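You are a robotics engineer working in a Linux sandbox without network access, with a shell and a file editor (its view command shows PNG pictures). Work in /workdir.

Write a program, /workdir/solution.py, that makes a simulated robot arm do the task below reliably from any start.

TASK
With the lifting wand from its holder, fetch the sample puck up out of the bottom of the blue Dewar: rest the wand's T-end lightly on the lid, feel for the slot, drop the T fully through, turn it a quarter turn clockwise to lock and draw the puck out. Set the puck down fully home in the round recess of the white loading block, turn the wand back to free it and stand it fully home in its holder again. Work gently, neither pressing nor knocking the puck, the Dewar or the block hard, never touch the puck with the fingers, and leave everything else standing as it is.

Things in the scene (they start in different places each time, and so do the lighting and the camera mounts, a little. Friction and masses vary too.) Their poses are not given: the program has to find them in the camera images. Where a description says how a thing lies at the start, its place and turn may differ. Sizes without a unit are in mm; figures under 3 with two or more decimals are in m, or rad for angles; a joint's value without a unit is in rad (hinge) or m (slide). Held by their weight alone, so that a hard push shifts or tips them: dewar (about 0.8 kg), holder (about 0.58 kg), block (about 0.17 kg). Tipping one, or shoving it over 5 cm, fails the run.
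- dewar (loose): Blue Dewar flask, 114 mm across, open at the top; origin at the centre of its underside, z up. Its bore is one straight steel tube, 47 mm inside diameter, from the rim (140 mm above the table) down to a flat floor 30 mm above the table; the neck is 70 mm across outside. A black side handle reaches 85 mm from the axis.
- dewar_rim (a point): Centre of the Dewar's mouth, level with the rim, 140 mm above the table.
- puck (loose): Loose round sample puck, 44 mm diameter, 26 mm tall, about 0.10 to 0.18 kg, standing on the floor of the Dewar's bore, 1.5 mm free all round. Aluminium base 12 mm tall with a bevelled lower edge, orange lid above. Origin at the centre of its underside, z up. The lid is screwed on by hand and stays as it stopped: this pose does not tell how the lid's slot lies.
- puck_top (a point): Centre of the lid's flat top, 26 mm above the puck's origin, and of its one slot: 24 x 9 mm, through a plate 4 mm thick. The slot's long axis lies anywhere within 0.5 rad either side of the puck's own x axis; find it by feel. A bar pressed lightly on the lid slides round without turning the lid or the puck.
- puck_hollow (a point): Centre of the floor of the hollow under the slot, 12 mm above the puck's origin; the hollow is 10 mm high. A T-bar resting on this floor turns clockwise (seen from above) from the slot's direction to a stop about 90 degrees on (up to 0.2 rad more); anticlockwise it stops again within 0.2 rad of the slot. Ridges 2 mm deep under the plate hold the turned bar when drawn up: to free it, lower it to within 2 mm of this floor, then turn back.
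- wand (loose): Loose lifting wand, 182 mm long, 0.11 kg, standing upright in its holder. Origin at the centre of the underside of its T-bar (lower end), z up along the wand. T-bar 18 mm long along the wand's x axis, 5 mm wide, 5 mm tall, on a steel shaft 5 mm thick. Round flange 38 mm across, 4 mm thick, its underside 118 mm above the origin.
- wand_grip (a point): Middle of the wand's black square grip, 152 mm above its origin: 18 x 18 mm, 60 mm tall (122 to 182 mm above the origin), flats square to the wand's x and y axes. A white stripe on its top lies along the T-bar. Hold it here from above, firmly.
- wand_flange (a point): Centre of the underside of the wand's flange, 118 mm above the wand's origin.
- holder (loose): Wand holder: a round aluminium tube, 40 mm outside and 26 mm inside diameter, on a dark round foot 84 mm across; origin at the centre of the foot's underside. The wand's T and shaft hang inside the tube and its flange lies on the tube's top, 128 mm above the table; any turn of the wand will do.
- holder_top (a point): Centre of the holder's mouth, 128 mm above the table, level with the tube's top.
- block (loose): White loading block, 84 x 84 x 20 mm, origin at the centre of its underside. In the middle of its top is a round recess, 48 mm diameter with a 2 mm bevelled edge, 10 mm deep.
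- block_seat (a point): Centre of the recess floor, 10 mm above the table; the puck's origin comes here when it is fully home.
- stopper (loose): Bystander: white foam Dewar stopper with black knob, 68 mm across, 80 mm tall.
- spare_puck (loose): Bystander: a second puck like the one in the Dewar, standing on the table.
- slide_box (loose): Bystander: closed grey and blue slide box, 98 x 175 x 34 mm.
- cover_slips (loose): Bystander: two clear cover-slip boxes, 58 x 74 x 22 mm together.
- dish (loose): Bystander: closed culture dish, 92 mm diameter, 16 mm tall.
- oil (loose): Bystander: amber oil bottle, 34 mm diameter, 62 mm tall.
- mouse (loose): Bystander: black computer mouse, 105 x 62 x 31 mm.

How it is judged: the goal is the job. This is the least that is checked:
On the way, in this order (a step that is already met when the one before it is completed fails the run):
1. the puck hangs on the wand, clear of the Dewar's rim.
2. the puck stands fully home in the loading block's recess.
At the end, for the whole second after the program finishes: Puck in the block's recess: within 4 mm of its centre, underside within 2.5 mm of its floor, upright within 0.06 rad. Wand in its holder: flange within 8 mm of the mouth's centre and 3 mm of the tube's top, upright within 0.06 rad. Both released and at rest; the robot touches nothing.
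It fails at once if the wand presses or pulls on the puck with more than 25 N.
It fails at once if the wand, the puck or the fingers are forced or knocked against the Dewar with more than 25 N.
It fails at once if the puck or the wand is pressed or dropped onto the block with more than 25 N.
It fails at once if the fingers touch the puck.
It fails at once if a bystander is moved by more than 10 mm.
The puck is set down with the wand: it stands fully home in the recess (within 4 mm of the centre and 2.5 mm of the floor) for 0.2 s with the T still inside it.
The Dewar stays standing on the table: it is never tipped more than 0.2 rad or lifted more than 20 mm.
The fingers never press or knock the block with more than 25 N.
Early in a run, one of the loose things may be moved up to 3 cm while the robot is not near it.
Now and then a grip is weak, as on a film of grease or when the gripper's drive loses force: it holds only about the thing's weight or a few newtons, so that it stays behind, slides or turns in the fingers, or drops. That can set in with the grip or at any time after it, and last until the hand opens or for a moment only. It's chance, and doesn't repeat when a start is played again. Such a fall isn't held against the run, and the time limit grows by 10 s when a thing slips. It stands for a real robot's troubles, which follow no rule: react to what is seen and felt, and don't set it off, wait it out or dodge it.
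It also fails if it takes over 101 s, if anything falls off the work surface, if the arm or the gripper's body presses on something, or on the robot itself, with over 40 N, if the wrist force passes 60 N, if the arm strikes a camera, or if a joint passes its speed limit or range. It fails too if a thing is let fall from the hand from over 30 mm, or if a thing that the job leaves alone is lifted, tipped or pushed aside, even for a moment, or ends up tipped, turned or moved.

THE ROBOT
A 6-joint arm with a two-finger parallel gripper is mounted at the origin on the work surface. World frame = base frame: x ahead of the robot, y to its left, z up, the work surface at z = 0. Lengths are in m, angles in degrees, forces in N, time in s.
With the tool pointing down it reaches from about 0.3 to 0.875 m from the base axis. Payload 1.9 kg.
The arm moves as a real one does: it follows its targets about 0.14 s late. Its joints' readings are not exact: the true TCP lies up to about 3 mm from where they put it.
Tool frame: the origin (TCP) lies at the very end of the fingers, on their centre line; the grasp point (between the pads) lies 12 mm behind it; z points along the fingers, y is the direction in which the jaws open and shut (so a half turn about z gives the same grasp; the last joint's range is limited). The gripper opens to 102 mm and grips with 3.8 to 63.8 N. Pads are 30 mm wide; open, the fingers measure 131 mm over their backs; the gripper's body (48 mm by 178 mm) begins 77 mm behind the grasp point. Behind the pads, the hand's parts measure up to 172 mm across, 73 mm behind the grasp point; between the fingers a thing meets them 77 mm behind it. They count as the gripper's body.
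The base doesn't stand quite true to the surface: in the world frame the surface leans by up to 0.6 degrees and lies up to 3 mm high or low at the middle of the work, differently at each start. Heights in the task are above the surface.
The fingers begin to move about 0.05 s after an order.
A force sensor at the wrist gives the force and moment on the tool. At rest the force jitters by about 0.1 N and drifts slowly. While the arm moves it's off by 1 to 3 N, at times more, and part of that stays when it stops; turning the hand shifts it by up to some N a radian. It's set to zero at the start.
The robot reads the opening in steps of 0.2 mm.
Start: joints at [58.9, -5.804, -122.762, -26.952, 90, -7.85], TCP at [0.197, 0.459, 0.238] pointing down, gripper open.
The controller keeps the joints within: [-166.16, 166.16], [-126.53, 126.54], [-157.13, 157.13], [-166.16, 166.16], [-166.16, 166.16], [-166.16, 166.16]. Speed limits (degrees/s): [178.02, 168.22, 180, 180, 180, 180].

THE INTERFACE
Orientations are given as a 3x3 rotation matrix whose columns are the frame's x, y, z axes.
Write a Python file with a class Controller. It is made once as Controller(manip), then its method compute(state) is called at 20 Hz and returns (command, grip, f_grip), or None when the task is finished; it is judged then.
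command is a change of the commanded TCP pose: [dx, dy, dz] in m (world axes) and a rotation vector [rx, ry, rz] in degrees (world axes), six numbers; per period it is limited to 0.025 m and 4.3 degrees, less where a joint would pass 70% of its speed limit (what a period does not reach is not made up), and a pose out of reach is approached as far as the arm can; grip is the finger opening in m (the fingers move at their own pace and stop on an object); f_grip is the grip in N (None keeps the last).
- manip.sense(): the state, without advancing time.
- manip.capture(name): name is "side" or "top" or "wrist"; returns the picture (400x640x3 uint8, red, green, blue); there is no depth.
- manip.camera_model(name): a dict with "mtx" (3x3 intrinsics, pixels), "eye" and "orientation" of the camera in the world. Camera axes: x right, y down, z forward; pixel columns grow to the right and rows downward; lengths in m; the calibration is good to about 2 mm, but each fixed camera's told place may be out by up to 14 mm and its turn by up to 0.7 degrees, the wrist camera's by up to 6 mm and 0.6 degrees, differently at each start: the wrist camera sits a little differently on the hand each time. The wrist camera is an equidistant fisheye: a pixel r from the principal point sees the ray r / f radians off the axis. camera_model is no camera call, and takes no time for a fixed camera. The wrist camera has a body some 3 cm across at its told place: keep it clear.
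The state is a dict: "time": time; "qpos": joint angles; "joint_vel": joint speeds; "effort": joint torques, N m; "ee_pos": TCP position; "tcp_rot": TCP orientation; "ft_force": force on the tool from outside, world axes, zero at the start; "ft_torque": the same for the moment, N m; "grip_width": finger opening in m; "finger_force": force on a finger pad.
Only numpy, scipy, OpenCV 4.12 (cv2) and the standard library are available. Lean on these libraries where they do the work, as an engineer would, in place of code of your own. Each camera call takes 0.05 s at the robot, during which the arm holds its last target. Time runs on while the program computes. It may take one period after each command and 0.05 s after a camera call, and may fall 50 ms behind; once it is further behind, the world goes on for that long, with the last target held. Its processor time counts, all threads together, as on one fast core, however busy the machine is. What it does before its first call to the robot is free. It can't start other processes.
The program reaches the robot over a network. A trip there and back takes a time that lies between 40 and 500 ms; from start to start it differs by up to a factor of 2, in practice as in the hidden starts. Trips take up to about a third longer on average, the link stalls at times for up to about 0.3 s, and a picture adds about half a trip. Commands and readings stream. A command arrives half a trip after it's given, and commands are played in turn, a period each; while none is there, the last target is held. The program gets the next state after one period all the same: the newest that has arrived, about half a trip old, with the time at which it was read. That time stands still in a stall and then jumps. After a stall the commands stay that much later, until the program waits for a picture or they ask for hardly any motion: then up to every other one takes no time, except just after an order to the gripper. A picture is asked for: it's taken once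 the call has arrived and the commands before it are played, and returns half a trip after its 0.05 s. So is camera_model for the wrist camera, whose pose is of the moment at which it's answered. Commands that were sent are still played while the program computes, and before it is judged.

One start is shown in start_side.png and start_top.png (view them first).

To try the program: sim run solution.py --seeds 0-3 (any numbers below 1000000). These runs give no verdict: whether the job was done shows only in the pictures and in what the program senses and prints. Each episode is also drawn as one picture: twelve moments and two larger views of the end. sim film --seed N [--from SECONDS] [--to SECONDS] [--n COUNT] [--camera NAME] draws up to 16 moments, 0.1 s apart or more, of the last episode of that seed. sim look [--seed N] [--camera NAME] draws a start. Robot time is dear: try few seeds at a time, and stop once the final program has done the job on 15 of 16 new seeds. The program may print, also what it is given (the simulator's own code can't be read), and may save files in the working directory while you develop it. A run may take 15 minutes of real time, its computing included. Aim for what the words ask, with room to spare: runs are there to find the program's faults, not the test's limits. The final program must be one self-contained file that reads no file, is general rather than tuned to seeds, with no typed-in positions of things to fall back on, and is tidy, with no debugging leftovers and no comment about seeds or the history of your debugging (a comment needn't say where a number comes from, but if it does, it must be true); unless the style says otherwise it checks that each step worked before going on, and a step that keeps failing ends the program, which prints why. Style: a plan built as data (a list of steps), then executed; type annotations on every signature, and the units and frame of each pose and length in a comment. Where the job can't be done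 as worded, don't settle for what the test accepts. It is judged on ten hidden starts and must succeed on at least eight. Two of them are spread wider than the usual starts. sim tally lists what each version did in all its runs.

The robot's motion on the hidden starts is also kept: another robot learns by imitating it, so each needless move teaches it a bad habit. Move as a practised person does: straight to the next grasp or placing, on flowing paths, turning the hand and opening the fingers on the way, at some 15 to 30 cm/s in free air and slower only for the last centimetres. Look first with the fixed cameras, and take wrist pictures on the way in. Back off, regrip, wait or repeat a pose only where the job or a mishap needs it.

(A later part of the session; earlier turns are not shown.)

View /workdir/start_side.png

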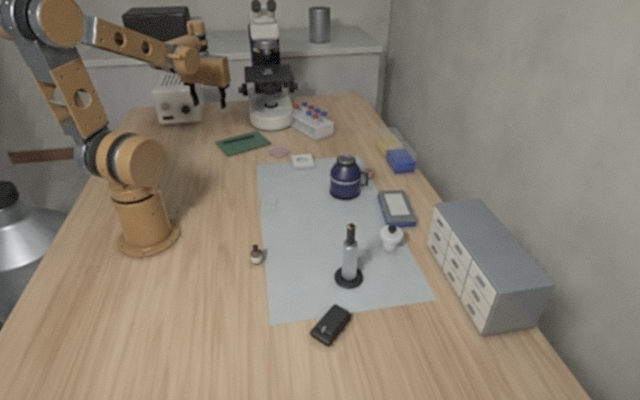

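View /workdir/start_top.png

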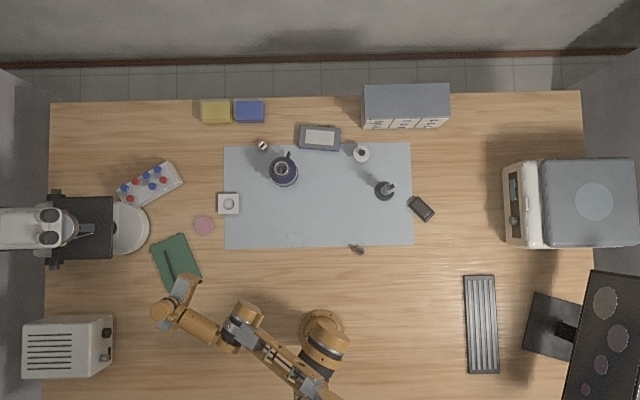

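```bash
cd /workdir; cat > solution.py <<'E'
"""Fetch the sample puck out of the Dewar with the lifting wand and seat it in the loading block.

Lengths are in m, angles in degrees, forces in N and times in s, in the world frame, unless a
comment says otherwise. The hand is steered by the "tip": the centre of the underside of the
wand's T-bar as it is held (or, with an empty hand, as it would be held). A pose is
[x, y, z, yaw, pitch]: the tip's place, the heading of the tool's x axis (anticlockwise seen from
above) and the hand's tilt from straight down, about the tool's y axis.
"""
from collections import Counter
from dataclasses import dataclass, replace
from typing import Any, Callable, Generator, NamedTuple, Optional, Sequence

import cv2
import numpy as np
from scipy.ndimage import map_coordinates
from scipy.optimize import least_squares
from scipy.spatial.transform import Rotation

Array = np.ndarray
Outline = tuple[Array, Array]  # points and unit tangents; the brighter side is on the left
Action = Generator[None, None, Any]  # yields once per control period

# The things: heights above the surface and sizes, m.
RIM_Z = 0.140
LID_Z = 0.056  # top of the puck standing in the Dewar
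HOLLOW_DEPTH = 0.014  # from the top of the lid to the floor of its hollow
HANG = 0.005  # how far the T-bar rises off that floor before it carries the puck
BLOCK_Z = 0.020
SEATED_TIP_Z = 0.022  # tip on the hollow's floor, with the puck home in the block
MOUTH_Z = 0.128
STOWED_TIP_Z = 0.010  # tip of the wand standing in its holder
SLOT_SIZE = (0.024, 0.009)
BLOCK_SIDE = 0.084
GRIP_SIDE = 0.018
FLANGE_AT, GRIP_AT, BAND_AT, TOP_AT = 0.122, 0.152, 0.181, 0.182  # along the wand from its tip

# The robot.
PERIOD = 0.05
GRASP_POINT = np.array([0.0, 0.0, -0.012])  # tool frame
FOCAL_GAIN = 1.015  # the wrist camera's measured focal length over its told one
WRIST_RANGE = 158.0  # how far the yaw may differ from the bearing of the hand from the base
INNER_RADIUS = 0.37  # paths are bowed to stay this far from the base axis
# Edges of the open hand that the wrist camera sees: end points in the tool frame, mm.
HAND_EDGES = 1e-3 * np.array([
    [15.7, -63.3, -70.0, 15.6, -65.7, -49.2], [15.4, -66.2, -49.6, 15.5, -57.7, -25.5],
    [15.3, -59.2, -25.4, 15.0, -59.5, -0.5], [14.9, -58.3, 0.0, 14.8, -53.4, 0.0],
    [13.0, -50.6, 0.0, -13.0, -50.6, 0.0], [-13.7, -50.5, 0.1, -13.1, -50.1, -24.8],
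    [-13.9, 51.2, -24.7, -14.8, 51.8, -0.2], [14.9, 55.6, 0.0, 14.4, 60.2, 0.0],
    [14.5, 59.3, 0.1, 15.0, 58.9, -25.0], [15.2, 58.3, -27.5, 14.8, 66.9, -50.4],
    [15.3, 65.4, -48.6, 15.5, 62.9, -68.6], [24.35, -45.0, -96.95, 24.27, -15.0, -96.76],
    [24.27, -15.0, -96.76, 24.13, 15.0, -96.57], [24.13, 15.0, -96.57, 24.01, 45.0, -96.38],
]).reshape(-1, 2, 3)

# The way of working.
FREE_SPEED, BORE_SPEED, CREEP_SPEED = 0.28, 0.16, 0.005  # m/s
TURN_SPEED, FEEL_SPEED = 72.0, 28.0  # degrees/s
RAMP = 0.4  # time taken to reach full speed
CARRY_Z = 0.185  # tip height at which a hanging puck clears everything
LOOK_ABOVE = 0.120  # tip of the empty hand above the wand's tip while looking for it
LOOK_BACK = 0.025  # the hand looks from this far short of a thing, along the tool's x axis
SEARCH = 0.075  # how far from its expected place a thing is looked for
JAWS_OPEN, JAWS_LOOSE, GRIP_FORCE = 0.060, 0.036, 55.0
REST_FORCE = 3.0  # with which the T-bar rests on the lid
BUMP_FORCE = 9.0  # vertical force that ends a free move
LAND_TURN = 25.0  # the T-bar lands this far anticlockwise of where the slot was seen
LOCK_TURN = 102.0  # from the slot to the furthest that the stop may lie
MAX_TRIES = 3

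ORIGIN = np.zeros(3)
UP = np.array([0.0, 0.0, 1.0])


# ---------------------------------------------------------------- geometry

def heading(angle: float) -> Array:
    """Horizontal unit vector."""
    return np.array([np.cos(np.radians(angle)), np.sin(np.radians(angle)), 0.0])


def bearing(point: Array) -> float:
    return float(np.degrees(np.arctan2(point[1], point[0])))


def wrap(angle: float, period: float) -> float:
    return (angle + period / 2) % period - period / 2


def at_height(point: Array, z: float) -> Array:
    return np.array([point[0], point[1], z])


def tool_axes(yaw: float, pitch: float) -> Array:
    return Rotation.from_euler("ZXY", [yaw, 180.0, pitch], degrees=True).as_matrix()


def ease(t: float, duration: float, ramp: float) -> float:
    """Share of a move done by time t, at a speed that rises and falls smoothly over `ramp`."""
    def run(s: float) -> float:
        s = max(s, 0.0)
        return s - ramp / 2 if s > ramp else (s - ramp / np.pi * np.sin(np.pi * s / ramp)) / 2
    return (run(t) - run(t - duration + ramp)) / (duration - ramp)


def edges(ends: Array, count: int) -> Outline:
    """`count` points on each straight edge, kept away from the corners."""
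    along = ends[:, 1:] - ends[:, :1]
    points = ends[:, :1] + along * np.linspace(0.2, 0.8, count)[:, None]
    tangents = np.repeat(along / np.linalg.norm(along, axis=2, keepdims=True), count, axis=1)
    return points.reshape(-1, 3), tangents.reshape(-1, 3)


def circle(centre: Array, radius: float, bright: bool = False) -> Outline:
    """Horizontal circle that is darker, or if `bright` brighter, than its surroundings."""
    a = np.linspace(0, 2 * np.pi, 48, endpoint=False)
    tangents = np.c_[np.sin(a), -np.cos(a), 0 * a]
    return centre + radius * np.c_[np.cos(a), np.sin(a), 0 * a], -tangents if bright else tangents


def rectangle(centre: Array, size: Sequence[float], angle: float, bright: bool = False) -> Outline:
    """Horizontal rectangle whose first side lies along the heading `angle`."""
    u, v = heading(angle) * size[0] / 2, heading(angle + 90) * size[1] / 2
    corners = centre + np.array([u + v, u - v, -u - v, v - u])
    points, tangents = edges(np.stack([corners, np.roll(corners, -1, axis=0)], axis=1), 10)
    return points, -tangents if bright else tangents


def ring(inner: float, outer: float) -> Outline:
    """Bright horizontal ring about the origin."""
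    a, b = circle(ORIGIN, inner), circle(ORIGIN, outer, bright=True)
    return np.vstack([a[0], b[0]]), np.vstack([a[1], b[1]])


# ---------------------------------------------------------------- pictures

class Found(NamedTuple):
    place: Array
    angle: float
    score: float  # 0 to 1: how well the picture agrees


class Hold(NamedTuple):
    """How the wand sits in the fingers."""
    slide: float = 0.0  # out of the hand, along the wand
    tilt: float = 0.0  # about the tool's y axis through the grasp point

    def tip(self) -> Array:
        """The tip in the tool frame."""
        t = np.radians(self.tilt)
        return GRASP_POINT + (GRIP_AT + self.slide) * np.array([np.sin(t), 0.0, np.cos(t)])


@dataclass(frozen=True)
class View:
    """A picture, and the pose of its camera in the frame in which things are measured."""
    colour: Array  # red, green, blue, smoothed
    grey: Array
    mtx: Array  # pixels
    eye: Array
    axes: Array
    fisheye: bool

    @staticmethod
    def of(picture: Array, mtx: Array, eye: Array, axes: Array, fisheye: bool) -> "View":
        colour = cv2.GaussianBlur(picture.astype(np.float32), (0, 0), 0.8 if fisheye else 0.5)
        return View(colour, cv2.transform(colour, np.full((1, 3), 1 / 3)), mtx, eye, axes, fisheye)

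    def project(self, points: Array) -> Array:
        """Pixels (column, row) at which points appear."""
        c = (points - self.eye) @ self.axes
        r = np.hypot(c[..., 0], c[..., 1]) + 1e-12
        scale = FOCAL_GAIN * np.arctan2(r, c[..., 2]) / r if self.fisheye else 1 / c[..., 2]
        return self.mtx[:2, 2] + self.mtx[0, 0] * scale[..., None] * c[..., :2]

    def sample(self, points: Array, layer: Optional[Array] = None) -> Array:
        """Log brightness of a 2-d array of points, in the grey picture or in `layer`."""
        pixels = self.project(points).astype(np.float32)
        source = self.grey if layer is None else layer
        return np.log(8 + cv2.remap(source, pixels, None, cv2.INTER_LINEAR,
                                    borderMode=cv2.BORDER_REPLICATE))


def grid(centre: Array, cells: int, cell: float) -> Array:
    """Horizontal square of points, `cells` to each side of the centre."""
    steps = np.arange(-cells, cells + 1) * cell
    x, y = np.meshgrid(steps, steps, indexing="ij")
    return centre + np.stack([x, y, 0 * x], axis=-1)


def match(view: View, centre: Array, cells: int, cell: float, shapes: Sequence[Outline],
          faint: float) -> Array:
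    """How well each shape's edges fit at each point of a grid; `faint` is a weak edge's slope."""
    pad = int(max(np.abs(points).max() for points, _ in shapes) / cell) + 2
    plane = view.sample(grid(centre, cells + pad, cell))
    slope = np.dstack([cv2.Sobel(plane, -1, 0, 1), cv2.Sobel(plane, -1, 1, 0)]) / 8
    slope /= np.sqrt(np.sum(slope ** 2, axis=2, keepdims=True) + faint ** 2)
    scores = []
    for points, tangents in shapes:
        kernel = np.zeros((2 * pad + 1, 2 * pad + 1, 2), np.float32)
        i, j = (np.rint(points[:, :2] / cell).astype(int) + pad).T
        np.add.at(kernel, (i, j), np.c_[-tangents[:, 1], tangents[:, 0]] / len(points))
        scores.append(cv2.matchTemplate(slope, kernel, cv2.TM_CCORR))
    return np.array(scores)


def scan(view: View, centre: Array, reach: float, cell: float, shape: Callable[[float], Outline],
         angles: Sequence[float] = (0.0,), faint: float = 0.03) -> Found:
    """Best place and turn of a flat shape within `reach` of `centre`, at the centre's height."""
    cells = round(reach / cell)
    scores = match(view, centre, cells, cell, [shape(a) for a in angles], faint)
    k, i, j = np.unravel_index(scores.argmax(), scores.shape)
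    place = centre + cell * np.array([i - cells, j - cells, 0])
    return Found(place, float(angles[k]), float(scores[k, i, j]))


def fit(view: View, model: Callable[[Array], Outline], guess: Array, spread: Sequence[float],
        reaches: Sequence[int] = (3, 2)) -> tuple[Array, float]:
    """Snap an outline to the picture's edges, searching `reaches` pixels in successive rounds.

    Returns the model's parameters and the share of the outline that lies on an edge.
    """
    shift = np.zeros(len(guess))  # in units of `spread`
    for reach in reaches:
        points, tangents = model(guess + shift * spread)
        pixels = view.project(points)
        along = view.project(points + 1e-4 * tangents) - pixels
        normals = np.c_[along[:, 1], -along[:, 0]] / np.linalg.norm(along, axis=1, keepdims=True)
        steps = np.arange(-reach - 1, reach + 1.01, 0.5)
        probes = pixels[:, None] + normals[:, None] * steps[:, None]
        levels = map_coordinates(view.grey, probes[..., ::-1].transpose(2, 0, 1), order=1,
                                 mode="nearest")
        rise = levels[:, 2:] - levels[:, :-2]
        best = rise[:, 1:-1].argmax(axis=1) + 1
        a, b, c = (rise[np.arange(len(best)), best + k] for k in (-1, 0, 1))
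        offset = steps[best + 1] + np.clip((a - c) / np.minimum(a - 2 * b + c, -1e-6), -2, 2) / 4
        targets, seen = pixels + normals * offset[:, None], b > 1.5

        def misfit(s: Array) -> Array:
            gaps = np.sum((view.project(model(guess + s * spread)[0]) - targets) * normals, axis=1)
            return np.r_[seen * gaps, 0.3 * s]

        result = least_squares(misfit, shift, loss="soft_l1" if reach > 3 else "cauchy",
                               f_scale=0.4, ftol=1e-3)
        shift = result.x
    return guess + shift * spread, float(np.mean(seen & (np.abs(result.fun[:len(seen)]) < 0.7)))


def survey_table(view: View) -> dict[str, list[Array]]:
    """Likely places of the Dewar, the block and the holder in the top picture, best first."""
    centre, cells, cell = np.array([0.5, 0.0, 0.0]), 160, 0.004  # covers the reach ahead

    def edge(z: float, shapes: Sequence[Outline], faint: float) -> Array:
        return match(view, centre + z * UP, cells, cell, shapes, faint).max(axis=0)

    def mean(z: float, width: float, layer: Optional[Array] = None) -> Array:
        size = round(width / cell) | 1
        return cv2.blur(view.sample(grid(centre + z * UP, cells, cell), layer), (size, size))

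    _, green, blue = cv2.split(view.colour)
    squares = [rectangle(ORIGIN, (BLOCK_SIDE,) * 2, a, bright=True) for a in range(0, 90, 9)]
    foot = mean(0.0, 0.068)
    scores = {
        "dewar": edge(0.06, [circle(ORIGIN, 0.057)], 0.05) + edge(RIM_Z, [ring(0.020, 0.031)], 0.05)
        + 3 * np.clip(mean(0.08, 0.08, blue) - mean(0.08, 0.08, green), 0, 0.15),
        "block": edge(BLOCK_Z, squares, 0.02) + 0.6 * edge(BLOCK_Z, [circle(ORIGIN, 0.026)], 0.02),
        "holder": edge(0.005, [circle(ORIGIN, 0.042)], 0.05)
        + 0.5 * edge(0.03, [circle(ORIGIN, 0.020, bright=True)], 0.05)
        + 0.5 * np.minimum(mean(0.0, 0.16) - foot, 0.2)
        + 0.7 * np.minimum(mean(0.07, 0.028) - foot, 0.1),
    }
    points = grid(centre, cells, cell)
    radius = np.linalg.norm(points, axis=2)
    free = (radius > 0.3) & (radius < 0.86) & (points[..., 0] > 0.15)
    places: dict[str, list[Array]] = {name: [] for name in scores}
    for _ in range(2):
        for name, score in scores.items():
            best = points[np.unravel_index(np.where(free, score, -np.inf).argmax(), score.shape)]
            places[name].append(best)
            free &= np.linalg.norm(points - best, axis=2) > 0.07
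    return places


def calibrate_mount(view: View) -> tuple[Array, Array, float]:
    """The wrist camera's true place and axes on the hand, from a tool-frame view of the hand."""
    points, tangents = edges(HAND_EDGES, 6)

    def model(x: Array) -> Outline:
        turn = Rotation.from_rotvec(x[3:], degrees=True).as_matrix()
        return (points - view.eye - x[:3]) @ turn + view.eye, tangents @ turn

    x, score = fit(view, model, np.zeros(6), [0.003] * 3 + [0.3] * 3, (22, 10, 4, 2))
    return view.eye + x[:3], Rotation.from_rotvec(x[3:], degrees=True).as_matrix() @ view.axes, score


def find_foot(view: View, near: Array) -> Found:
    """The holder's foot."""
    return scan(view, at_height(near, 0.004), SEARCH, 0.002, lambda _: circle(ORIGIN, 0.042))


def find_mouth(view: View, foot: Array) -> Found:
    """The mouth of the empty holder."""
    rough = scan(view, at_height(foot, MOUTH_Z), 0.008, 0.001, lambda _: ring(0.013, 0.020))
    x, score = fit(view, lambda x: circle(at_height(x, MOUTH_Z), x[2]),
                   np.r_[rough.place[:2], 0.013], [0.002, 0.002, 0.0005])
    return Found(at_height(x, MOUTH_Z), 0.0, score)


def find_grip_top(view: View, near: Array, reach: float) -> Found:
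    """The top of the wand's grip, at the height of `near`; its angle is that of the T-bar."""
    rough = scan(view, near, reach, 0.0007, lambda a: rectangle(ORIGIN, (0.0172,) * 2, a),
                 range(0, 90, 6))
    x, _ = fit(view, lambda x: rectangle(at_height(x, near[2]), (x[3], x[3]), x[2]),
               np.r_[rough.place[:2], rough.angle, 0.0172], [0.003, 0.003, 5, 0.001], (2, 2))
    centre = at_height(x, near[2])

    def stripe(angle: float) -> float:
        """How much the middle of one side of the top outshines the rest of that side."""
        out = np.linspace(0.007, 0.0095, 6)[:, None, None] * heading(angle)
        across = np.array([-0.004, 0.0, 0.004])[:, None] * heading(angle + 90)
        levels = view.sample(centre + out + across)
        return float(np.max(levels[:, 1] - np.maximum(levels[:, 0], levels[:, 2])))

    angle = max((x[2], x[2] + 90), key=lambda a: stripe(a) + stripe(a + 180))
    return Found(centre, float(angle), rough.score)


def find_rim(view: View, near: Array) -> Found:
    """The Dewar's bright steel rim."""
    rough = scan(view, at_height(near, RIM_Z), SEARCH, 0.0015, lambda _: ring(0.0232, 0.0278))
    fine = scan(view, rough.place, 0.002, 0.0005, lambda _: ring(0.0232, 0.0278), faint=0.015)
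    return fine


def find_slot(view: View, near: Array, reach: float) -> Found:
    """The slot in the puck's lid, at the height of `near`; it looks a little smaller than it is."""
    size = np.array(SLOT_SIZE) - 0.0016
    rough = scan(view, near, reach, 0.0007, lambda a: rectangle(ORIGIN, size, a),
                 np.arange(0, 180, 7.5), faint=0.06)
    x, _ = fit(view, lambda x: rectangle(at_height(x, near[2]), x[3:], x[2]),
               np.r_[rough.place[:2], rough.angle, size], [0.003, 0.003, 5, 0.0005, 0.0005], (2, 2))
    return Found(at_height(x, near[2]), float(x[2]), rough.score)


def find_block(view: View, near: Array, reach: float) -> Found:
    """The centre of the block's top; its height follows from its apparent size."""
    def square(centre: Array, angle: float) -> Outline:
        return rectangle(centre, (BLOCK_SIDE,) * 2, angle, bright=True)

    rough = scan(view, near, reach, 0.002, lambda a: square(ORIGIN, a), range(0, 90, 4), 0.015)
    x, score = fit(view, lambda x: square(x[:3], x[3]), np.r_[rough.place, rough.angle],
                   [0.003, 0.003, 0.005, 5])
    return Found(x[:3], float(x[3]), score)


def shows_lid(view: View, centre: Array) -> bool:
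    """Whether the puck's orange lid, with its grey plate in the middle, lies about `centre`."""
    red, _, blue = cv2.split(view.colour)
    points = grid(centre, 24, 0.001)
    orange = view.sample(points, red) - view.sample(points, blue) > 0.6
    return bool(orange.mean() > 0.04)


def find_hold(view: View, known: Hold) -> Hold:
    """How the wand sits in the hand, from its grip's bright top band and its flange's edge.

    The view is in the tool frame. The tilt is changed only on clear evidence.
    """
    red = np.ascontiguousarray(view.colour[..., 0])
    arc = np.radians(np.linspace(-45, 45, 10))
    across = np.linspace(-0.006, 0.006, 5)

    def score(slides: Array, tilts: Array) -> Array:
        slide, tilt = (g.reshape(-1, 1) for g in np.meshgrid(slides, np.radians(tilts)))

        def level(x: Any, y: Array, height: float) -> Array:
            """Brightness at points given in the wand's frame."""
            down = GRIP_AT + slide - height
            parts = (x * np.cos(tilt) + down * np.sin(tilt), y, down * np.cos(tilt) - x * np.sin(tilt))
            return view.sample(GRASP_POINT + np.stack(np.broadcast_arrays(*parts), axis=-1), red)

        side = GRIP_SIDE / 2
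        band = level(side, across, BAND_AT) - np.maximum(level(side, across, BAND_AT - 0.004),
                                                         level(side - 0.002, across, BAND_AT))
        inside, outside = (level(r * np.cos(arc), r * np.sin(arc), FLANGE_AT) for r in (0.0175, 0.0195))
        total = np.tanh(band / 0.4).mean(axis=1) + 0.6 * np.tanh(np.abs(outside - inside) / 0.2).mean(axis=1)
        return total.reshape(len(tilts), len(slides))

    slides = np.arange(-0.020, 0.036, 0.0005)
    tilts = known.tilt + np.arange(-30, 31) * 0.5
    scores = score(slides, tilts)
    kept = len(tilts) // 2
    best = int(scores.max(axis=1).argmax())
    if scores[best].max() < scores[kept - 3:kept + 4].max() + 0.15:
        best = kept
    return Hold(float(slides[scores[best].argmax()]), float(tilts[best]))


# ---------------------------------------------------------------- the plan

class Setback(Exception):
    """A step did not work; `resume` overrides the step from which the plan goes on."""

    def __init__(self, reason: str, resume: Optional[str] = None) -> None:
        super().__init__(reason)
        self.resume = resume


class WandLost(Setback):
    """The wand has left the fingers."""


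class Step(NamedTuple):
    name: str
    action: str  # a method of the controller
    args: tuple = ()
    retry: Optional[str] = None  # step to go back to after a setback; by default this one
    # Where a lost wand will stand (thing, tip height) and the step that follows its regrasp.
    rescue: Optional[tuple[str, float, str]] = None


IN_HOLDER = ("holder", STOWED_TIP_Z, "carry the wand to the Dewar")
ON_LID = ("dewar", LID_Z, "carry the wand to the Dewar")
LOCKED_IN_DEWAR = ("dewar", LID_Z - HOLLOW_DEPTH, "lock")
LOCKED_IN_BLOCK = ("block", SEATED_TIP_Z, "seat the puck")
FREE_IN_BLOCK = ("block", SEATED_TIP_Z, "unlock")
BACK_IN_HOLDER = ("holder", STOWED_TIP_Z, "stand the wand in its holder")

PLAN = [
    Step("survey", "survey"),
    Step("take the wand", "take_wand", ("holder", STOWED_TIP_Z)),
    Step("carry the wand to the Dewar", "carry", ("dewar",), rescue=IN_HOLDER),
    Step("sight the Dewar", "sight_dewar", (), "carry the wand to the Dewar"),
    Step("rest on the lid", "rest_on_lid", (), "carry the wand to the Dewar", ON_LID),
    Step("feel for the slot", "feel_for_slot", (), "carry the wand to the Dewar", ON_LID),
    Step("drop through", "drop_through", (), "carry the wand to the Dewar", ON_LID),
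    Step("lock", "lock", rescue=LOCKED_IN_DEWAR),
    Step("carry the puck to the block", "carry", ("block",), rescue=LOCKED_IN_DEWAR),
    Step("sight the block", "sight_block", (), "carry the puck to the block"),
    Step("seat the puck", "seat_puck", rescue=LOCKED_IN_BLOCK),
    Step("unlock", "unlock", rescue=FREE_IN_BLOCK),
    Step("draw the wand free", "draw_free", (), "seat the puck", FREE_IN_BLOCK),
    Step("carry the wand to its holder", "carry", ("holder",), rescue=FREE_IN_BLOCK),
    Step("sight the holder", "sight_holder", (), "carry the wand to its holder"),
    Step("stand the wand in its holder", "stand_wand", (), "carry the wand to its holder",
         BACK_IN_HOLDER),
    Step("let go", "let_go", rescue=BACK_IN_HOLDER),
]


class Leg(NamedTuple):
    """One stroke of a path."""
    pose: Array
    speed: float = FREE_SPEED  # m/s
    early: float = 0.0  # how long before the end of the stroke before it this one begins


class Controller:
    def __init__(self, manip: Any) -> None:
        self.manip = manip
        self.state: dict[str, Any] = {}
        self.job = self.run(PLAN)
        self.pose = np.zeros(5)  # commanded
        self.sag = np.zeros(3)  # measured minus commanded place at rest
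        self.jaws = 0.102
        self.hold = Hold()
        self.holding = False
        self.hold_seen = False  # the hold has been measured since the jaws closed
        self.slipped = False  # the wand has moved in the fingers since the jaws closed
        self.unloaded = 0.0  # vertical force reading with the wand touching nothing
        self.mount = (np.zeros(3), np.eye(3))  # wrist camera's place and axes, tool frame
        self.mtx = np.eye(3)
        self.places: dict[str, Array] = {}  # each thing's axis, at the height of the surface there
        self.spares: dict[str, Array] = {}  # the top camera's second choices
        self.slot = Found(ORIGIN, 0.0, 0.0)  # its angle is the yaw that lines up the T-bar
        self.puck_offset = np.zeros(3)  # hanging puck's centre from the tip, tool frame

    def compute(self, state: dict[str, Any]) -> Optional[tuple[Array, float, float]]:
        if not self.state:
            place, axes = state["ee_pos"], state["tcp_rot"]
            self.pose = np.r_[place + axes @ self.hold.tip(), bearing(axes[:, 0]), 0.0]
        else:
            place, axes = self.commanded_tcp()
        self.state = state
        try:
            next(self.job)
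        except StopIteration:
            return None
        new_place, new_axes = self.commanded_tcp()
        turn = Rotation.from_matrix(new_axes @ axes.T).as_rotvec(degrees=True)
        return np.r_[new_place - place, turn], self.jaws, GRIP_FORCE

    def run(self, plan: Sequence[Step]) -> Action:
        """Execute the plan, going back after a setback and stopping if a step keeps failing."""
        names = [step.name for step in plan]
        failures: Counter[str] = Counter()
        index, rescuing = 0, False
        while index < len(plan):
            step = plan[index]
            try:
                if rescuing:
                    thing, tip_z, resume = step.rescue
                    yield from self.take_wand(thing, tip_z)
                    index, rescuing = names.index(resume), False
                else:
                    yield from getattr(self, step.action)(*step.args)
                    index += 1
            except Setback as setback:
                print(f"{self.state['time']:.1f} s, {step.name}: {setback}")
                failures[step.name] += 1
                rescuing = rescuing or isinstance(setback, WandLost)
                if failures[step.name] >= MAX_TRIES or (rescuing and step.rescue is None):
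                    print(f"Stopping: could not {step.name}, because {setback}.")
                    return
                if not rescuing:
                    index = names.index(setback.resume or step.retry or step.name)
        print(f"Done at {self.state['time']:.1f} s.")

    # ------------------------------------------------------------ sensing

    def commanded_tcp(self) -> tuple[Array, Array]:
        axes = tool_axes(*self.pose[3:])
        return self.pose[:3] - self.sag - axes @ self.hold.tip(), axes

    def tip(self) -> Array:
        """The tip's measured place."""
        return self.state["ee_pos"] + self.state["tcp_rot"] @ self.hold.tip()

    def load(self) -> float:
        """Upward force on the wand."""
        return float(self.state["ft_force"][2] - self.unloaded)

    def set_hold(self, hold: Hold) -> None:
        """Change where the tip is taken to be, without moving the hand."""
        self.pose[:3] += tool_axes(*self.pose[3:]) @ (hold.tip() - self.hold.tip())
        self.hold = hold

    def photograph(self) -> View:
        """A wrist picture now, which also keeps track of the wand in the fingers."""
        picture = self.manip.capture("wrist")
        self.state = self.manip.sense()
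        view = View.of(picture, self.mtx, *self.mount, fisheye=True)
        if self.holding:
            hold = find_hold(view, self.hold)
            allowed = 0.002 if self.hold_seen else 0.009
            moved = abs(hold.slide - self.hold.slide) > allowed or hold.tilt != self.hold.tilt
            if moved:
                print(f"{self.state['time']:.1f} s: the wand has slipped in the fingers")
            if moved or not self.hold_seen:
                self.set_hold(hold)
            self.slipped, self.hold_seen = self.slipped or moved, True
        place, axes = self.state["ee_pos"], self.state["tcp_rot"]
        return replace(view, eye=place + axes @ view.eye, axes=axes @ view.axes)

    def look(self) -> Action:
        """Let the hand come to rest in free air and return a wrist view."""
        yield from self.wait(0.2)
        view = self.photograph()
        error = self.tip() - self.pose[:3]
        self.sag, self.pose[:3] = self.sag + error, self.pose[:3] + error
        self.unloaded = self.state["ft_force"][2]
        return view

    # ------------------------------------------------------------ moving

    def tick(self) -> Action:
        yield
        if self.holding and self.state["grip_width"] < GRIP_SIDE - 0.005:
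            self.holding = False
            raise WandLost("the wand has left the fingers")

    def wait(self, duration: float) -> Action:
        for _ in range(round(duration / PERIOD)):
            yield from self.tick()

    def upright(self, tip: Array, yaw: Optional[float] = None) -> Array:
        """The pose that holds the wand upright with its tip at `tip`."""
        return np.r_[tip, self.pose[3] if yaw is None else yaw, -self.hold.tilt]

    def nearest_yaw(self, angle: float, place: Array, clockwise: float, anticlockwise: float) -> float:
        """The nearest yaw along the line `angle` that leaves the wrist room to turn at `place`."""
        def cost(yaw: float) -> float:
            turn = yaw - bearing(place)
            excess = max(0.0, turn + anticlockwise - WRIST_RANGE, clockwise - turn - WRIST_RANGE)
            return 100 * excess + abs(yaw - self.pose[3])
        return min((wrap(angle, 180) + 180 * k for k in (-1, 0, 1)), key=cost)

    def move(self, *legs: Leg) -> Action:
        """Follow overlapping strokes as one flowing path; a bump on the way ends it."""
        start, strokes, end = self.pose.copy(), [], 0.0
        last = start
        for leg in legs:
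            change = leg.pose - last
            cruise = max(np.linalg.norm(change[:3]) / leg.speed, np.abs(change[3:]).max() / TURN_SPEED)
            ramp = min(RAMP, max(0.12, np.sqrt(cruise * RAMP)))
            duration = max(cruise, ramp) + ramp
            begin = max(end - leg.early, 0.0)
            line = np.linspace(last[:3], leg.pose[:3], 11)[:, :2]
            radii = np.linalg.norm(line, axis=1)
            bulge = max(0.0, min(INNER_RADIUS, radii[0], radii[-1]) - radii.min())
            bow = np.r_[bulge * heading(bearing(line[radii.argmin()])), 0.0, 0.0]
            strokes.append((change, bow, begin, duration, ramp))
            last, end = leg.pose, max(end, begin + duration)
        pressed = max(self.load(), 0.0)
        for t in np.arange(1, np.ceil(end / PERIOD) + 1) * PERIOD:
            self.pose = start.copy()
            for change, bow, begin, duration, ramp in strokes:
                share = ease(t - begin, duration, ramp)
                self.pose += share * change + 4 * share * (1 - share) * bow
            yield from self.tick()
            if not -BUMP_FORCE < self.load() < BUMP_FORCE + pressed:
                force = self.load()
                self.pose[2] = self.tip()[2] + np.sign(force) * 0.004
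                yield from self.wait(0.4)
                raise Setback(f"the hand met a force of {force:.0f} N")

    def creep(self, lowest: float, threshold: float) -> Action:
        """Lower the tip slowly, as far as `lowest`; returns whether it came to rest on something."""
        aim, last = self.pose[:2].copy(), self.state
        while self.pose[2] > lowest:
            lead = self.tip()[2] - self.pose[2]
            self.pose[2] -= PERIOD * CREEP_SPEED * (1.0 if lead < 0.0025 else 0.3)
            yield from self.tick()
            if self.state["time"] == last["time"]:
                continue
            speed = np.linalg.norm(self.state["ee_pos"] - last["ee_pos"]) / (self.state["time"] - last["time"])
            slow, last = speed < 3 * CREEP_SPEED, self.state
            if self.load() > (threshold if slow else threshold + 3.0):
                self.pose[2] = max(self.pose[2], self.tip()[2] - 0.0015) + 0.0008
                yield from self.wait(0.3)
                if self.load() > 0.7 * threshold:
                    return True
            elif slow:
                self.unloaded += 0.1 * self.load()
                self.sag[:2] += 0.08 * (self.tip()[:2] - aim)
        return False

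    def press_lightly(self) -> Action:
        """One period of keeping the T-bar resting on the lid."""
        self.pose[2] += np.clip(2e-5 * (self.load() - REST_FORCE), -1e-4, 2e-4)
        yield from self.tick()

    def descend(self, goal: Array, yaw: float, entry: float) -> Action:
        """Swing in over `goal` before the tip is down at the height `entry`, and go on down to it."""
        over = self.upright(at_height(goal, self.pose[2]), yaw)
        if self.pose[2] < entry:
            yield from self.move(Leg(self.upright(goal, yaw), BORE_SPEED))
        else:
            yield from self.move(Leg(over), Leg(self.upright(goal, yaw), BORE_SPEED, early=RAMP * 0.8))

    def close_jaws(self) -> Action:
        self.jaws = 0.0
        for _ in range(30):
            yield
            if self.state["finger_force"] > 0.7 * GRIP_FORCE:
                break
        if abs(self.state["grip_width"] - GRIP_SIDE) > 0.0025:
            raise Setback("the jaws did not close on the flats of the grip")
        self.holding, self.hold_seen, self.slipped = True, False, False

    def open_jaws(self, width: float) -> Action:
        self.holding, self.jaws = False, width
        for _ in range(30):
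            if self.state["grip_width"] > min(width, JAWS_LOOSE) - 0.008:
                return
            yield
        raise Setback("the jaws did not open")

    def regrip(self) -> Action:
        """Take a fresh hold of the wand while it stands on its tip."""
        goal = np.r_[self.tip(), self.pose[3], self.pose[4] + self.hold.tilt]
        yield from self.open_jaws(JAWS_LOOSE)
        self.set_hold(Hold())
        yield from self.move(Leg(goal, BORE_SPEED))
        yield from self.wait(0.15)
        yield from self.close_jaws()
        yield from self.move(Leg(self.upright(goal[:3] + 0.003 * UP), BORE_SPEED))
        yield from self.look()

    def touch_down(self, height: float, margin: float, threshold: float) -> Action:
        """Creep until the tip rests within `margin` of `height`, with a new grip if it slips."""
        for _ in range(MAX_TRIES):
            touched = yield from self.creep(height - margin - 0.002, threshold)
            if not touched or abs(self.tip()[2] - height) > margin:
                self.photograph()
            if not self.slipped:
                break
            yield from self.regrip()
        if not touched or abs(self.tip()[2] - height) > margin:
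            raise Setback(f"the wand found no rest at the right height ({1e3 * (self.tip()[2] - height):+.0f} mm)")

    # ------------------------------------------------------------ the steps

    def survey(self) -> Action:
        """Find the things with the top camera and measure how the wrist camera is mounted."""
        self.unloaded = self.state["ft_force"][2]
        model = self.manip.camera_model("top")
        top = View.of(self.manip.capture("top"), model["mtx"], model["eye"], model["orientation"], False)
        picture, model = self.manip.capture("wrist"), self.manip.camera_model("wrist")
        place, axes = self.manip.sense()["ee_pos"], self.manip.sense()["tcp_rot"]
        self.mtx = model["mtx"]
        eye, turn, score = calibrate_mount(View.of(
            picture, self.mtx, axes.T @ (model["eye"] - place), axes.T @ model["orientation"], True))
        if score < 0.6:
            yield
            raise Setback("the hand's outline is not seen")
        self.mount = (eye, turn)
        for name, (best, spare) in survey_table(top).items():
            self.places[name], self.spares[name] = best, spare

    def not_seen(self, thing: str) -> Setback:
        """Switch to the top camera's other choice for a thing that is not where it was expected."""
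        self.places[thing], self.spares[thing] = self.spares[thing], self.places[thing]
        return Setback(f"the {thing} is not seen")

    def take_wand(self, thing: str, tip_z: float) -> Action:
        """Grasp the wand that stands in `thing`, with the T-bar along the tool's x axis."""
        first = self.state["grip_width"] > JAWS_OPEN + 0.02
        self.holding, self.jaws = False, JAWS_OPEN
        self.set_hold(Hold())
        base = self.places[thing] + tip_z * UP
        yaw = bearing(base) if first else self.pose[3]
        above = self.upright(base + LOOK_ABOVE * UP - LOOK_BACK * heading(yaw), yaw)
        clear = self.upright(at_height(self.pose, max(self.pose[2], above[2])))
        yield from self.move(Leg(clear), Leg(above, early=np.inf if first else 0.2))
        view = yield from self.look()
        if thing == "holder":
            foot = find_foot(view, base)
            if foot.score < 0.45:
                raise self.not_seen(thing)
            self.places[thing] = at_height(foot.place, 0.0)
            top = find_grip_top(view, at_height(foot.place, tip_z + TOP_AT), 0.012)
            base = at_height(top.place, tip_z)
        else:
            top = find_grip_top(view, base + TOP_AT * UP, 0.045)
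        if top.score < 0.5:
            raise Setback("the wand's grip is not seen")
        if thing == "holder":
            yaw = self.nearest_yaw(top.angle, base, 0.0, 0.0)
        else:
            yaw += wrap(top.angle - yaw, 90)
        lean = np.degrees(np.arcsin((top.place - base) @ heading(yaw) / TOP_AT))
        goal = np.r_[base, yaw, -lean]
        yield from self.move(Leg(goal + [0, 0, LOOK_ABOVE, 0, 0]), Leg(goal, early=RAMP * 1.1))
        yield from self.wait(0.1)
        yield from self.close_jaws()

    def carry(self, thing: str) -> Action:
        """Draw the wand straight up and take it to where the wrist camera sees `thing` well."""
        place = self.places[thing]
        room = {"dewar": (45.0, 45.0), "block": (0.0, LOCK_TURN), "holder": (0.0, 0.0)}[thing]
        yaw = float(np.clip(self.pose[3], bearing(place) - WRIST_RANGE + room[0] + 10,
                            bearing(place) + WRIST_RANGE - room[1] - 10))
        if thing == "dewar":
            yaw = bearing(place) / 2 + LAND_TURN
        yield from self.move(
            Leg(self.upright(at_height(self.pose, CARRY_Z)), BORE_SPEED),
            Leg(self.upright(at_height(place, CARRY_Z) - LOOK_BACK * heading(yaw), yaw), early=RAMP * 0.8))

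    def sight_dewar(self) -> Action:
        view = yield from self.look()
        rim = find_rim(view, self.places["dewar"])
        if rim.score < 0.45:
            raise self.not_seen("dewar")
        off = np.linalg.norm((rim.place - self.places["dewar"])[:2])
        self.places["dewar"] = at_height(rim.place, 0.0)
        self.slot = find_slot(view, at_height(rim.place, LID_Z), 0.005)
        if self.slot.score < 0.55:
            if off > 0.005:
                raise Setback("the lid is hidden by the rim")
            self.slot = Found(at_height(rim.place, LID_Z), 0.0, 0.0)

    def rest_on_lid(self) -> Action:
        place = self.slot.place
        if self.slot.score:
            angle = self.nearest_yaw(self.slot.angle, place, LOCK_TURN, LAND_TURN)
            self.slot = self.slot._replace(angle=angle)
            yaw = angle + LAND_TURN
        else:
            yaw = bearing(place) + WRIST_RANGE - 15
        margin = 0.009
        yield from self.descend(place + margin * UP, yaw, RIM_Z)
        yield from self.touch_down(place[2], margin, 1.2)

    def feel_for_slot(self) -> Action:
        """Turn the resting T-bar clockwise until it sinks in; failing that, circle outwards."""
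        centre, first, lid = self.pose[:2].copy(), self.pose[3], self.tip()[2]
        seen = self.slot.score > 0
        span = LAND_TURN + 15 if seen else 190.0
        path = [(centre, first - a) for a in np.arange(0, span, FEEL_SPEED * PERIOD)]
        if seen:
            path += [(centre, yaw) for yaw in np.linspace(first - span, self.slot.angle, 10)]
            path += [(centre + 0.0009 * t * heading(330 * t)[:2], self.slot.angle + 5 * np.sin(9 * t))
                     for t in np.arange(0, 5.5, PERIOD)]
        light = 0
        for place, yaw in path:
            self.pose[:2], self.pose[3] = place, yaw
            yield from self.press_lightly()
            light = light + 1 if self.load() < 0.3 * REST_FORCE else 0
            if light < 2:
                continue
            felt = yaw + wrap(bearing(self.state["tcp_rot"][:, 0]) - yaw, 360) - 7
            if not (yield from self.creep(lid - 0.0028, 1.2)):
                angle = self.slot.angle if seen and abs(felt - self.slot.angle) < 20 else felt
                self.slot = Found(at_height(self.pose, lid), angle, 1.0)
                return
            light = 0
        raise Setback("the slot is not felt")

    def drop_through(self) -> Action:
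        floor = self.slot.place - HOLLOW_DEPTH * UP
        yield from self.move(Leg(self.upright(floor + 0.002 * UP, self.slot.angle), 0.025))
        yield from self.touch_down(floor[2], 0.002, 1.2)
        self.places["dewar"] = self.tip() - (LID_Z - HOLLOW_DEPTH) * UP

    def turn_bar(self, place: Array, yaw: float) -> Action:
        """Turn the T-bar in the hollow, with its weight just off the floor."""
        goal = self.upright(at_height(place, self.tip()[2] + 0.0008), yaw)
        yield from self.move(Leg(np.r_[self.pose[:2], goal[2], self.pose[3:]]), Leg(goal, early=np.inf))
        for _ in range(15):
            if abs(wrap(bearing(self.state["tcp_rot"][:, 0]) - yaw, 360)) < 4:
                return
            yield from self.tick()
        raise Setback("the wand did not turn all the way")

    def lock(self) -> Action:
        yield from self.turn_bar(self.pose[:3], self.slot.angle - LOCK_TURN)

    def sight_block(self) -> Action:
        view = yield from self.look()
        lid = self.tip() + (HOLLOW_DEPTH - HANG) * UP
        if not shows_lid(view, lid):
            raise Setback("no puck hangs on the wand", "carry the wand to the Dewar")
        slot = find_slot(view, lid, 0.006)
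        self.puck_offset = self.state["tcp_rot"].T @ (slot.place - lid) * (slot.score > 0.4)
        block = find_block(view, at_height(self.places["block"], BLOCK_Z), SEARCH)
        if block.score < 0.45:
            raise self.not_seen("block")
        self.places["block"] = block.place - BLOCK_Z * UP

    def seat_puck(self) -> Action:
        """Lower the puck into the recess until the T-bar rests on the floor of its hollow."""
        goal = self.places["block"] + SEATED_TIP_Z * UP - tool_axes(self.pose[3], 0.0) @ self.puck_offset
        yield from self.descend(goal + 0.013 * UP, self.pose[3], RIM_Z)
        yield from self.touch_down(goal[2], 0.013, 2.4)
        view = self.photograph()
        if self.slipped:
            yield from self.touch_down(goal[2], 0.013, 2.4)
            view = self.photograph()
        block = find_block(view, self.places["block"] + BLOCK_Z * UP, 0.01)
        if block.score > 0.45:
            self.places["block"] = block.place - BLOCK_Z * UP
        slot = find_slot(view, self.tip() + HOLLOW_DEPTH * UP, 0.006)
        if slot.score < 0.4:
            slot = Found(self.places["block"], self.pose[3] + 96, 0.0)
        self.slot = slot
        if self.tip()[2] > self.places["block"][2] + SEATED_TIP_Z + 0.005:
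            self.puck_offset = self.state["tcp_rot"].T @ at_height(slot.place - self.tip(), 0.0)
            yield from self.move(Leg(self.upright(self.pose[:3] + 0.012 * UP), BORE_SPEED))
            raise Setback("the puck stands on the edge of the recess")
        self.slot = slot._replace(angle=self.pose[3] + 60 + wrap(slot.angle - self.pose[3] - 60, 180))

    def unlock(self) -> Action:
        yield from self.turn_bar(self.slot.place, self.slot.angle)

    def draw_free(self) -> Action:
        """Raise the T-bar through the slot, weighing whether the puck comes along."""
        loads, floor = [], self.pose[2]
        while self.pose[2] < floor + 0.021:
            self.pose[2] += 0.03 * PERIOD
            yield from self.tick()
            loads.append(self.load())
        if np.median(loads[-4:]) < np.median(loads[2:8]) - 0.6:
            view = yield from self.look()
            lid = self.tip() + (HOLLOW_DEPTH - HANG) * UP
            stayed = at_height(self.slot.place, floor + HOLLOW_DEPTH)
            if find_slot(view, lid, 0.002).score > find_slot(view, stayed, 0.002).score + 0.1:
                raise Setback("the puck still hangs on the wand")

    def sight_holder(self) -> Action:
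        view = yield from self.look()
        if shows_lid(view, self.tip() + (HOLLOW_DEPTH - HANG) * UP):
            raise Setback("the puck still hangs on the wand", "carry the puck to the block")
        foot = find_foot(view, self.places["holder"])
        mouth = find_mouth(view, foot.place)
        if foot.score < 0.45 or mouth.score < 0.5:
            self.places["holder"] = at_height(foot.place, 0.0) if foot.score > 0.45 else self.places["holder"]
            raise Setback("the holder's mouth is not seen")
        self.places["holder"] = at_height(mouth.place, 0.0)

    def stand_wand(self) -> Action:
        goal = self.places["holder"] + STOWED_TIP_Z * UP
        margin = 0.008
        yield from self.descend(goal + margin * UP, self.pose[3], MOUTH_Z)
        if not (yield from self.creep(goal[2] - margin - 0.002, 1.2)):
            self.photograph()
        if abs(self.tip()[2] - goal[2]) > margin:
            raise Setback("the flange found no rest on the holder")

    def let_go(self) -> Action:
        """Open, lift the hand clear and see that the wand stays standing in the holder."""
        top = self.tip() + TOP_AT * UP
        yield from self.open_jaws(JAWS_OPEN)
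        self.set_hold(Hold())
        yield from self.move(Leg(np.r_[top[:2], STOWED_TIP_Z + 0.08, self.pose[3:]]))
        found = find_grip_top((yield from self.look()), top, 0.02)
        if found.score < 0.5 or np.linalg.norm(found.place - top) > 0.008:
            raise WandLost("the wand does not stand upright in its holder")
E
cat > dev/wrap.py <<'E'

# ---- development wrapper
import pickle as _pk, time as _t, os as _os
_LOG={'log':[],'calls':[],'pics':[]}
_C=Controller; _cur=[None]
def _w(name):
    f=globals()[name]
    def g(view,*a):
        t=_t.process_time(); r=f(view,*a); t=_t.process_time()-t
        _LOG['calls'].append((name,len(_LOG['pics'])-1,view.eye,view.axes,view.mtx,a,tuple(r) if isinstance(r,tuple) else r))
        if isinstance(r,Found): s='%s %.1f s=%.2f'%(np.round(r.place*1e3,1),r.angle,r.score)
        elif name=='survey_table': s={k:np.round(v[0][:2]*1e3) for k,v in r.items()}
        elif name=='calibrate_mount': s=(np.round((r[0]-view.eye)*1e3,1),round(r[2],2))
        elif name=='find_hold': s='%.1f %.1f'%(r.slide*1e3,r.tilt)
        else: s=r
        _LOG.setdefault('txt',[]).append('     %s %s (%.0fms)'%(name,s,t*1e3)); return r
    globals()[name]=g
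for _n in 'survey_table calibrate_mount find_foot find_mouth find_grip_top find_rim find_slot find_block shows_lid find_hold'.split():
    if _n in globals(): _w(_n)
for _n in [n for n in globals() if n.startswith('find_lying')]: _w(_n)
class _M:
    def __init__(s,m): s.m=m
    def sense(s): return s.m.sense()
    def camera_model(s,n): return s.m.camera_model(n)
    def capture(s,n):
        im=s.m.capture(n); _LOG['pics'].append((n,im,s.m.sense())); return im
class Controller(_C):
    def __init__(s,m):
        super().__init__(_M(m)); s._name='/workdir/data/run_%d.pkl'%(_t.time()*1e3); s._step=None; s._t0=0; s._n=0; s._seen={}
        for a in set(p.action for p in PLAN)|{'regrip','creep'}:
            def mk(a,f):
                def g(*k):
                    if a not in('regrip','creep'): s._step=a+''.join('_'+x for x in k if isinstance(x,str)); s._t0=s.state['time']; s._seen[s._step]=s._seen.get(s._step,0)+1
                    if a!='creep': _LOG.setdefault('txt',[]).append('%.1f %s %s pose %s'%(s.state['time'],a,k,np.round(s.pose*[1e3,1e3,1e3,1,1],1)))
                    r=yield from f(*k)
                    if a=='creep':
                        _LOG['txt'].append('     creep -> %s tip %s load %.1f'%(r,np.round(s.tip()*1e3,1),s.load())); _LOG.setdefault('creep',[]).append((s._step,r,s.tip(),s.state['ee_pos'],{k:v.copy() for k,v in s.places.items()}))
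                    return r
                return g
            setattr(s,a,mk(a,getattr(s,a)))
    def compute(s,st):
        r=super().compute(st)
        _LOG['log'].append((dict(st),*s.commanded_tcp(),s._step)); s._n+=1
        if r is not None and 'inject' in globals(): r=inject(s,st,r)
        if r is None or s._n%100==0: _pk.dump(_LOG,open(s._name,'wb'))
        if r is None: print(s._name)
        return r
E
cat > dev/go.sh <<'E'
#!/bin/bash
# usage: go.sh seeds [inject file]
cd /workdir; cat solution.py dev/wrap.py $2 > dev/run.py
sim run dev/run.py --seeds $1 | tee dev/last.txt
python3 - <<'P'
import re,os
seed=None
for l in open('dev/last.txt'):
    m=re.match(r'seed (\d+):',l)
    if m: seed=m.group(1)
    if '/data/run_' in l: os.replace(l.strip(),f'data/s{seed}.pkl')
P
E
chmod +x dev/go.sh; cat > dev/txt.py <<'E'
import pickle,sys
for s in sys.argv[1:]:
    print('==',s); print('\n'.join(pickle.load(open(f'data/s{s}.pkl' if s.isdigit() else s,'rb'))['txt']))
E
cat > dev/t3.py <<'E'
import sys; sys.path.insert(0,'.')
from solution import *
import pickle,glob,time
np.set_printoptions(precision=4,suppress=True,linewidth=170)
P=pickle.load(open('data/e3.pkl','rb'))['pics']
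_,im,cm,st,_,_=P[0]; A=st['tcp_rot']
e,R,q=calibrate_mount(View.of(im,cm['mtx'],A.T@(cm['eye']-st['ee_pos']),A.T@cm['orientation'],True)); print(e,q)
for tag,im,cm,st,_,_ in P[1:]:
    v=View.of(im,cm['mtx'],e,R,True); t=time.time(); h=find_hold(v,Hold()); A=st['tcp_rot']; w=replace(v,eye=st['ee_pos']+A@e,axes=A@R); tip=st['ee_pos']+A@h.tip()
    print(tag,h,round(time.time()-t,3),shows_lid(w,tip+.009*UP),tip)
    if tag=='D': r=find_rim(w,np.array([.52,-.3,0])); print('  ',r,find_slot(w,at_height(r.place,LID_Z),.005))
    if tag in('B','seated','free'): print('  ',find_block(w,np.array([.51,.08,.02]),SEARCH),find_slot(w,tip+.009*UP,.006))
    if tag in('H','lift'): r=find_foot(w,np.array([.6,.25,0])); print('  ',r,find_mouth(w,r.place))
m=pickle.load(open(sorted(glob.glob('data/cap*'))[0],'rb'))['top_m']
v=View.of(cv2.imread('data/look/top_0.png')[...,::-1],m['mtx'],m['eye'],m['orientation'],False); t=time.process_time(); print(survey_table(v),time.process_time()-t)
E
python3 dev/t3.py
```

```text
[ 0.071  -0.0085 -0.169 ] 0.9285714285714286
grasp Hold(slide=0.002000000000000019, tilt=0.0) 0.016 False [0.5972 0.2465 0.0095]
lift Hold(slide=0.002000000000000019, tilt=0.0) 0.014 False [0.5959 0.2462 0.1632]
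   Found(place=array([0.596, 0.25 , 0.004]), angle=0.0, score=0.8576786518096924) Found(place=array([0.5955, 0.247 , 0.128 ]), angle=0.0, score=1.0)
D Hold(slide=-0.012999999999999994, tilt=15.0) 0.013 False [ 0.5584 -0.1778  0.1833]
   Found(place=array([ 0.5235, -0.3035,  0.14  ]), angle=0.0, score=0.980889081954956) Found(place=array([ 0.5207, -0.2993,  0.056 ]), angle=55.567669852230104, score=0.32258978486061096)
D Hold(slide=-0.015499999999999996, tilt=12.0) 0.016 False [ 0.551  -0.2993  0.1842]
   Found(place=array([ 0.5235, -0.3055,  0.14  ]), angle=0.0, score=0.9019770622253418) Found(place=array([ 0.5233, -0.3041,  0.056 ]), angle=156.80449955416657, score=0.9189519882202148)
lid Hold(slide=-0.012999999999999994, tilt=15.0) 0.016 False [ 0.5587 -0.2957  0.072 ]
locked Hold(slide=0.012000000000000028, tilt=14.0) 0.016 False [ 0.4967 -0.3346  0.0333]
out Hold(slide=0.0015000000000000187, tilt=0.0) 0.016 False [ 0.5227 -0.3044  0.1789]
B Hold(slide=0.002000000000000019, tilt=0.0) 0.016 False [0.5038 0.068  0.1786]
   Found(place=array([0.5036, 0.0691, 0.016 ]), angle=67.49338897031139, score=0.775) Found(place=array([0.5034, 0.0687, 0.1876]), angle=56.14649855522401, score=0.9127637147903442)
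B Hold(slide=0.002000000000000019, tilt=0.0) 0.017 False [0.5041 0.0683 0.0693]
   Found(place=array([0.5038, 0.0685, 0.0176]), angle=67.69511051145365, score=0.825) Found(place=array([0.5039, 0.0689, 0.0783]), angle=55.67711690588015, score=0.9173304438591003)
seated Hold(slide=-0.001499999999999984, tilt=-3.0) 0.016 False [0.4998 0.0734 0.0241]
   Found(place=array([0.5038, 0.0684, 0.0178]), angle=67.35986423791833, score=0.8) Found(place=array([0.5032, 0.0692, 0.0331]), angle=56.68167113248169, score=0.8972537517547607)
unlocked Hold(slide=-0.012999999999999994, tilt=15.0) 0.017 False [0.5088 0.1045 0.0403]
free Hold(slide=-0.012999999999999994, tilt=15.0) 0.017 False [0.5069 0.1044 0.0694]
   Found(place=array([0.5034, 0.0665, 0.0163]), angle=67.63772884100817, score=0.85) Found(place=array([0.5036, 0.0971, 0.0784]), angle=7.516288140619103, score=0.5159671306610107)
H Hold(slide=-0.012999999999999994, tilt=15.0) 0.016 False [0.6315 0.2524 0.1831]
   Found(place=array([0.594, 0.246, 0.004]), angle=0.0, score=0.7864692211151123) Found(place=array([0.5951, 0.2465, 0.128 ]), angle=0.0, score=1.0)
{'dewar': [array([ 0.528, -0.308,  0.   ]), array([ 0.484, -0.424,  0.   ])], 'block': [array([0.508, 0.084, 0.   ]), array([0.232, 0.572, 0.   ])], 'holder': [array([0.608, 0.252, 0.   ]), array([ 0.184, -0.616,  0.   ])]} 0.2620065760000001
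```

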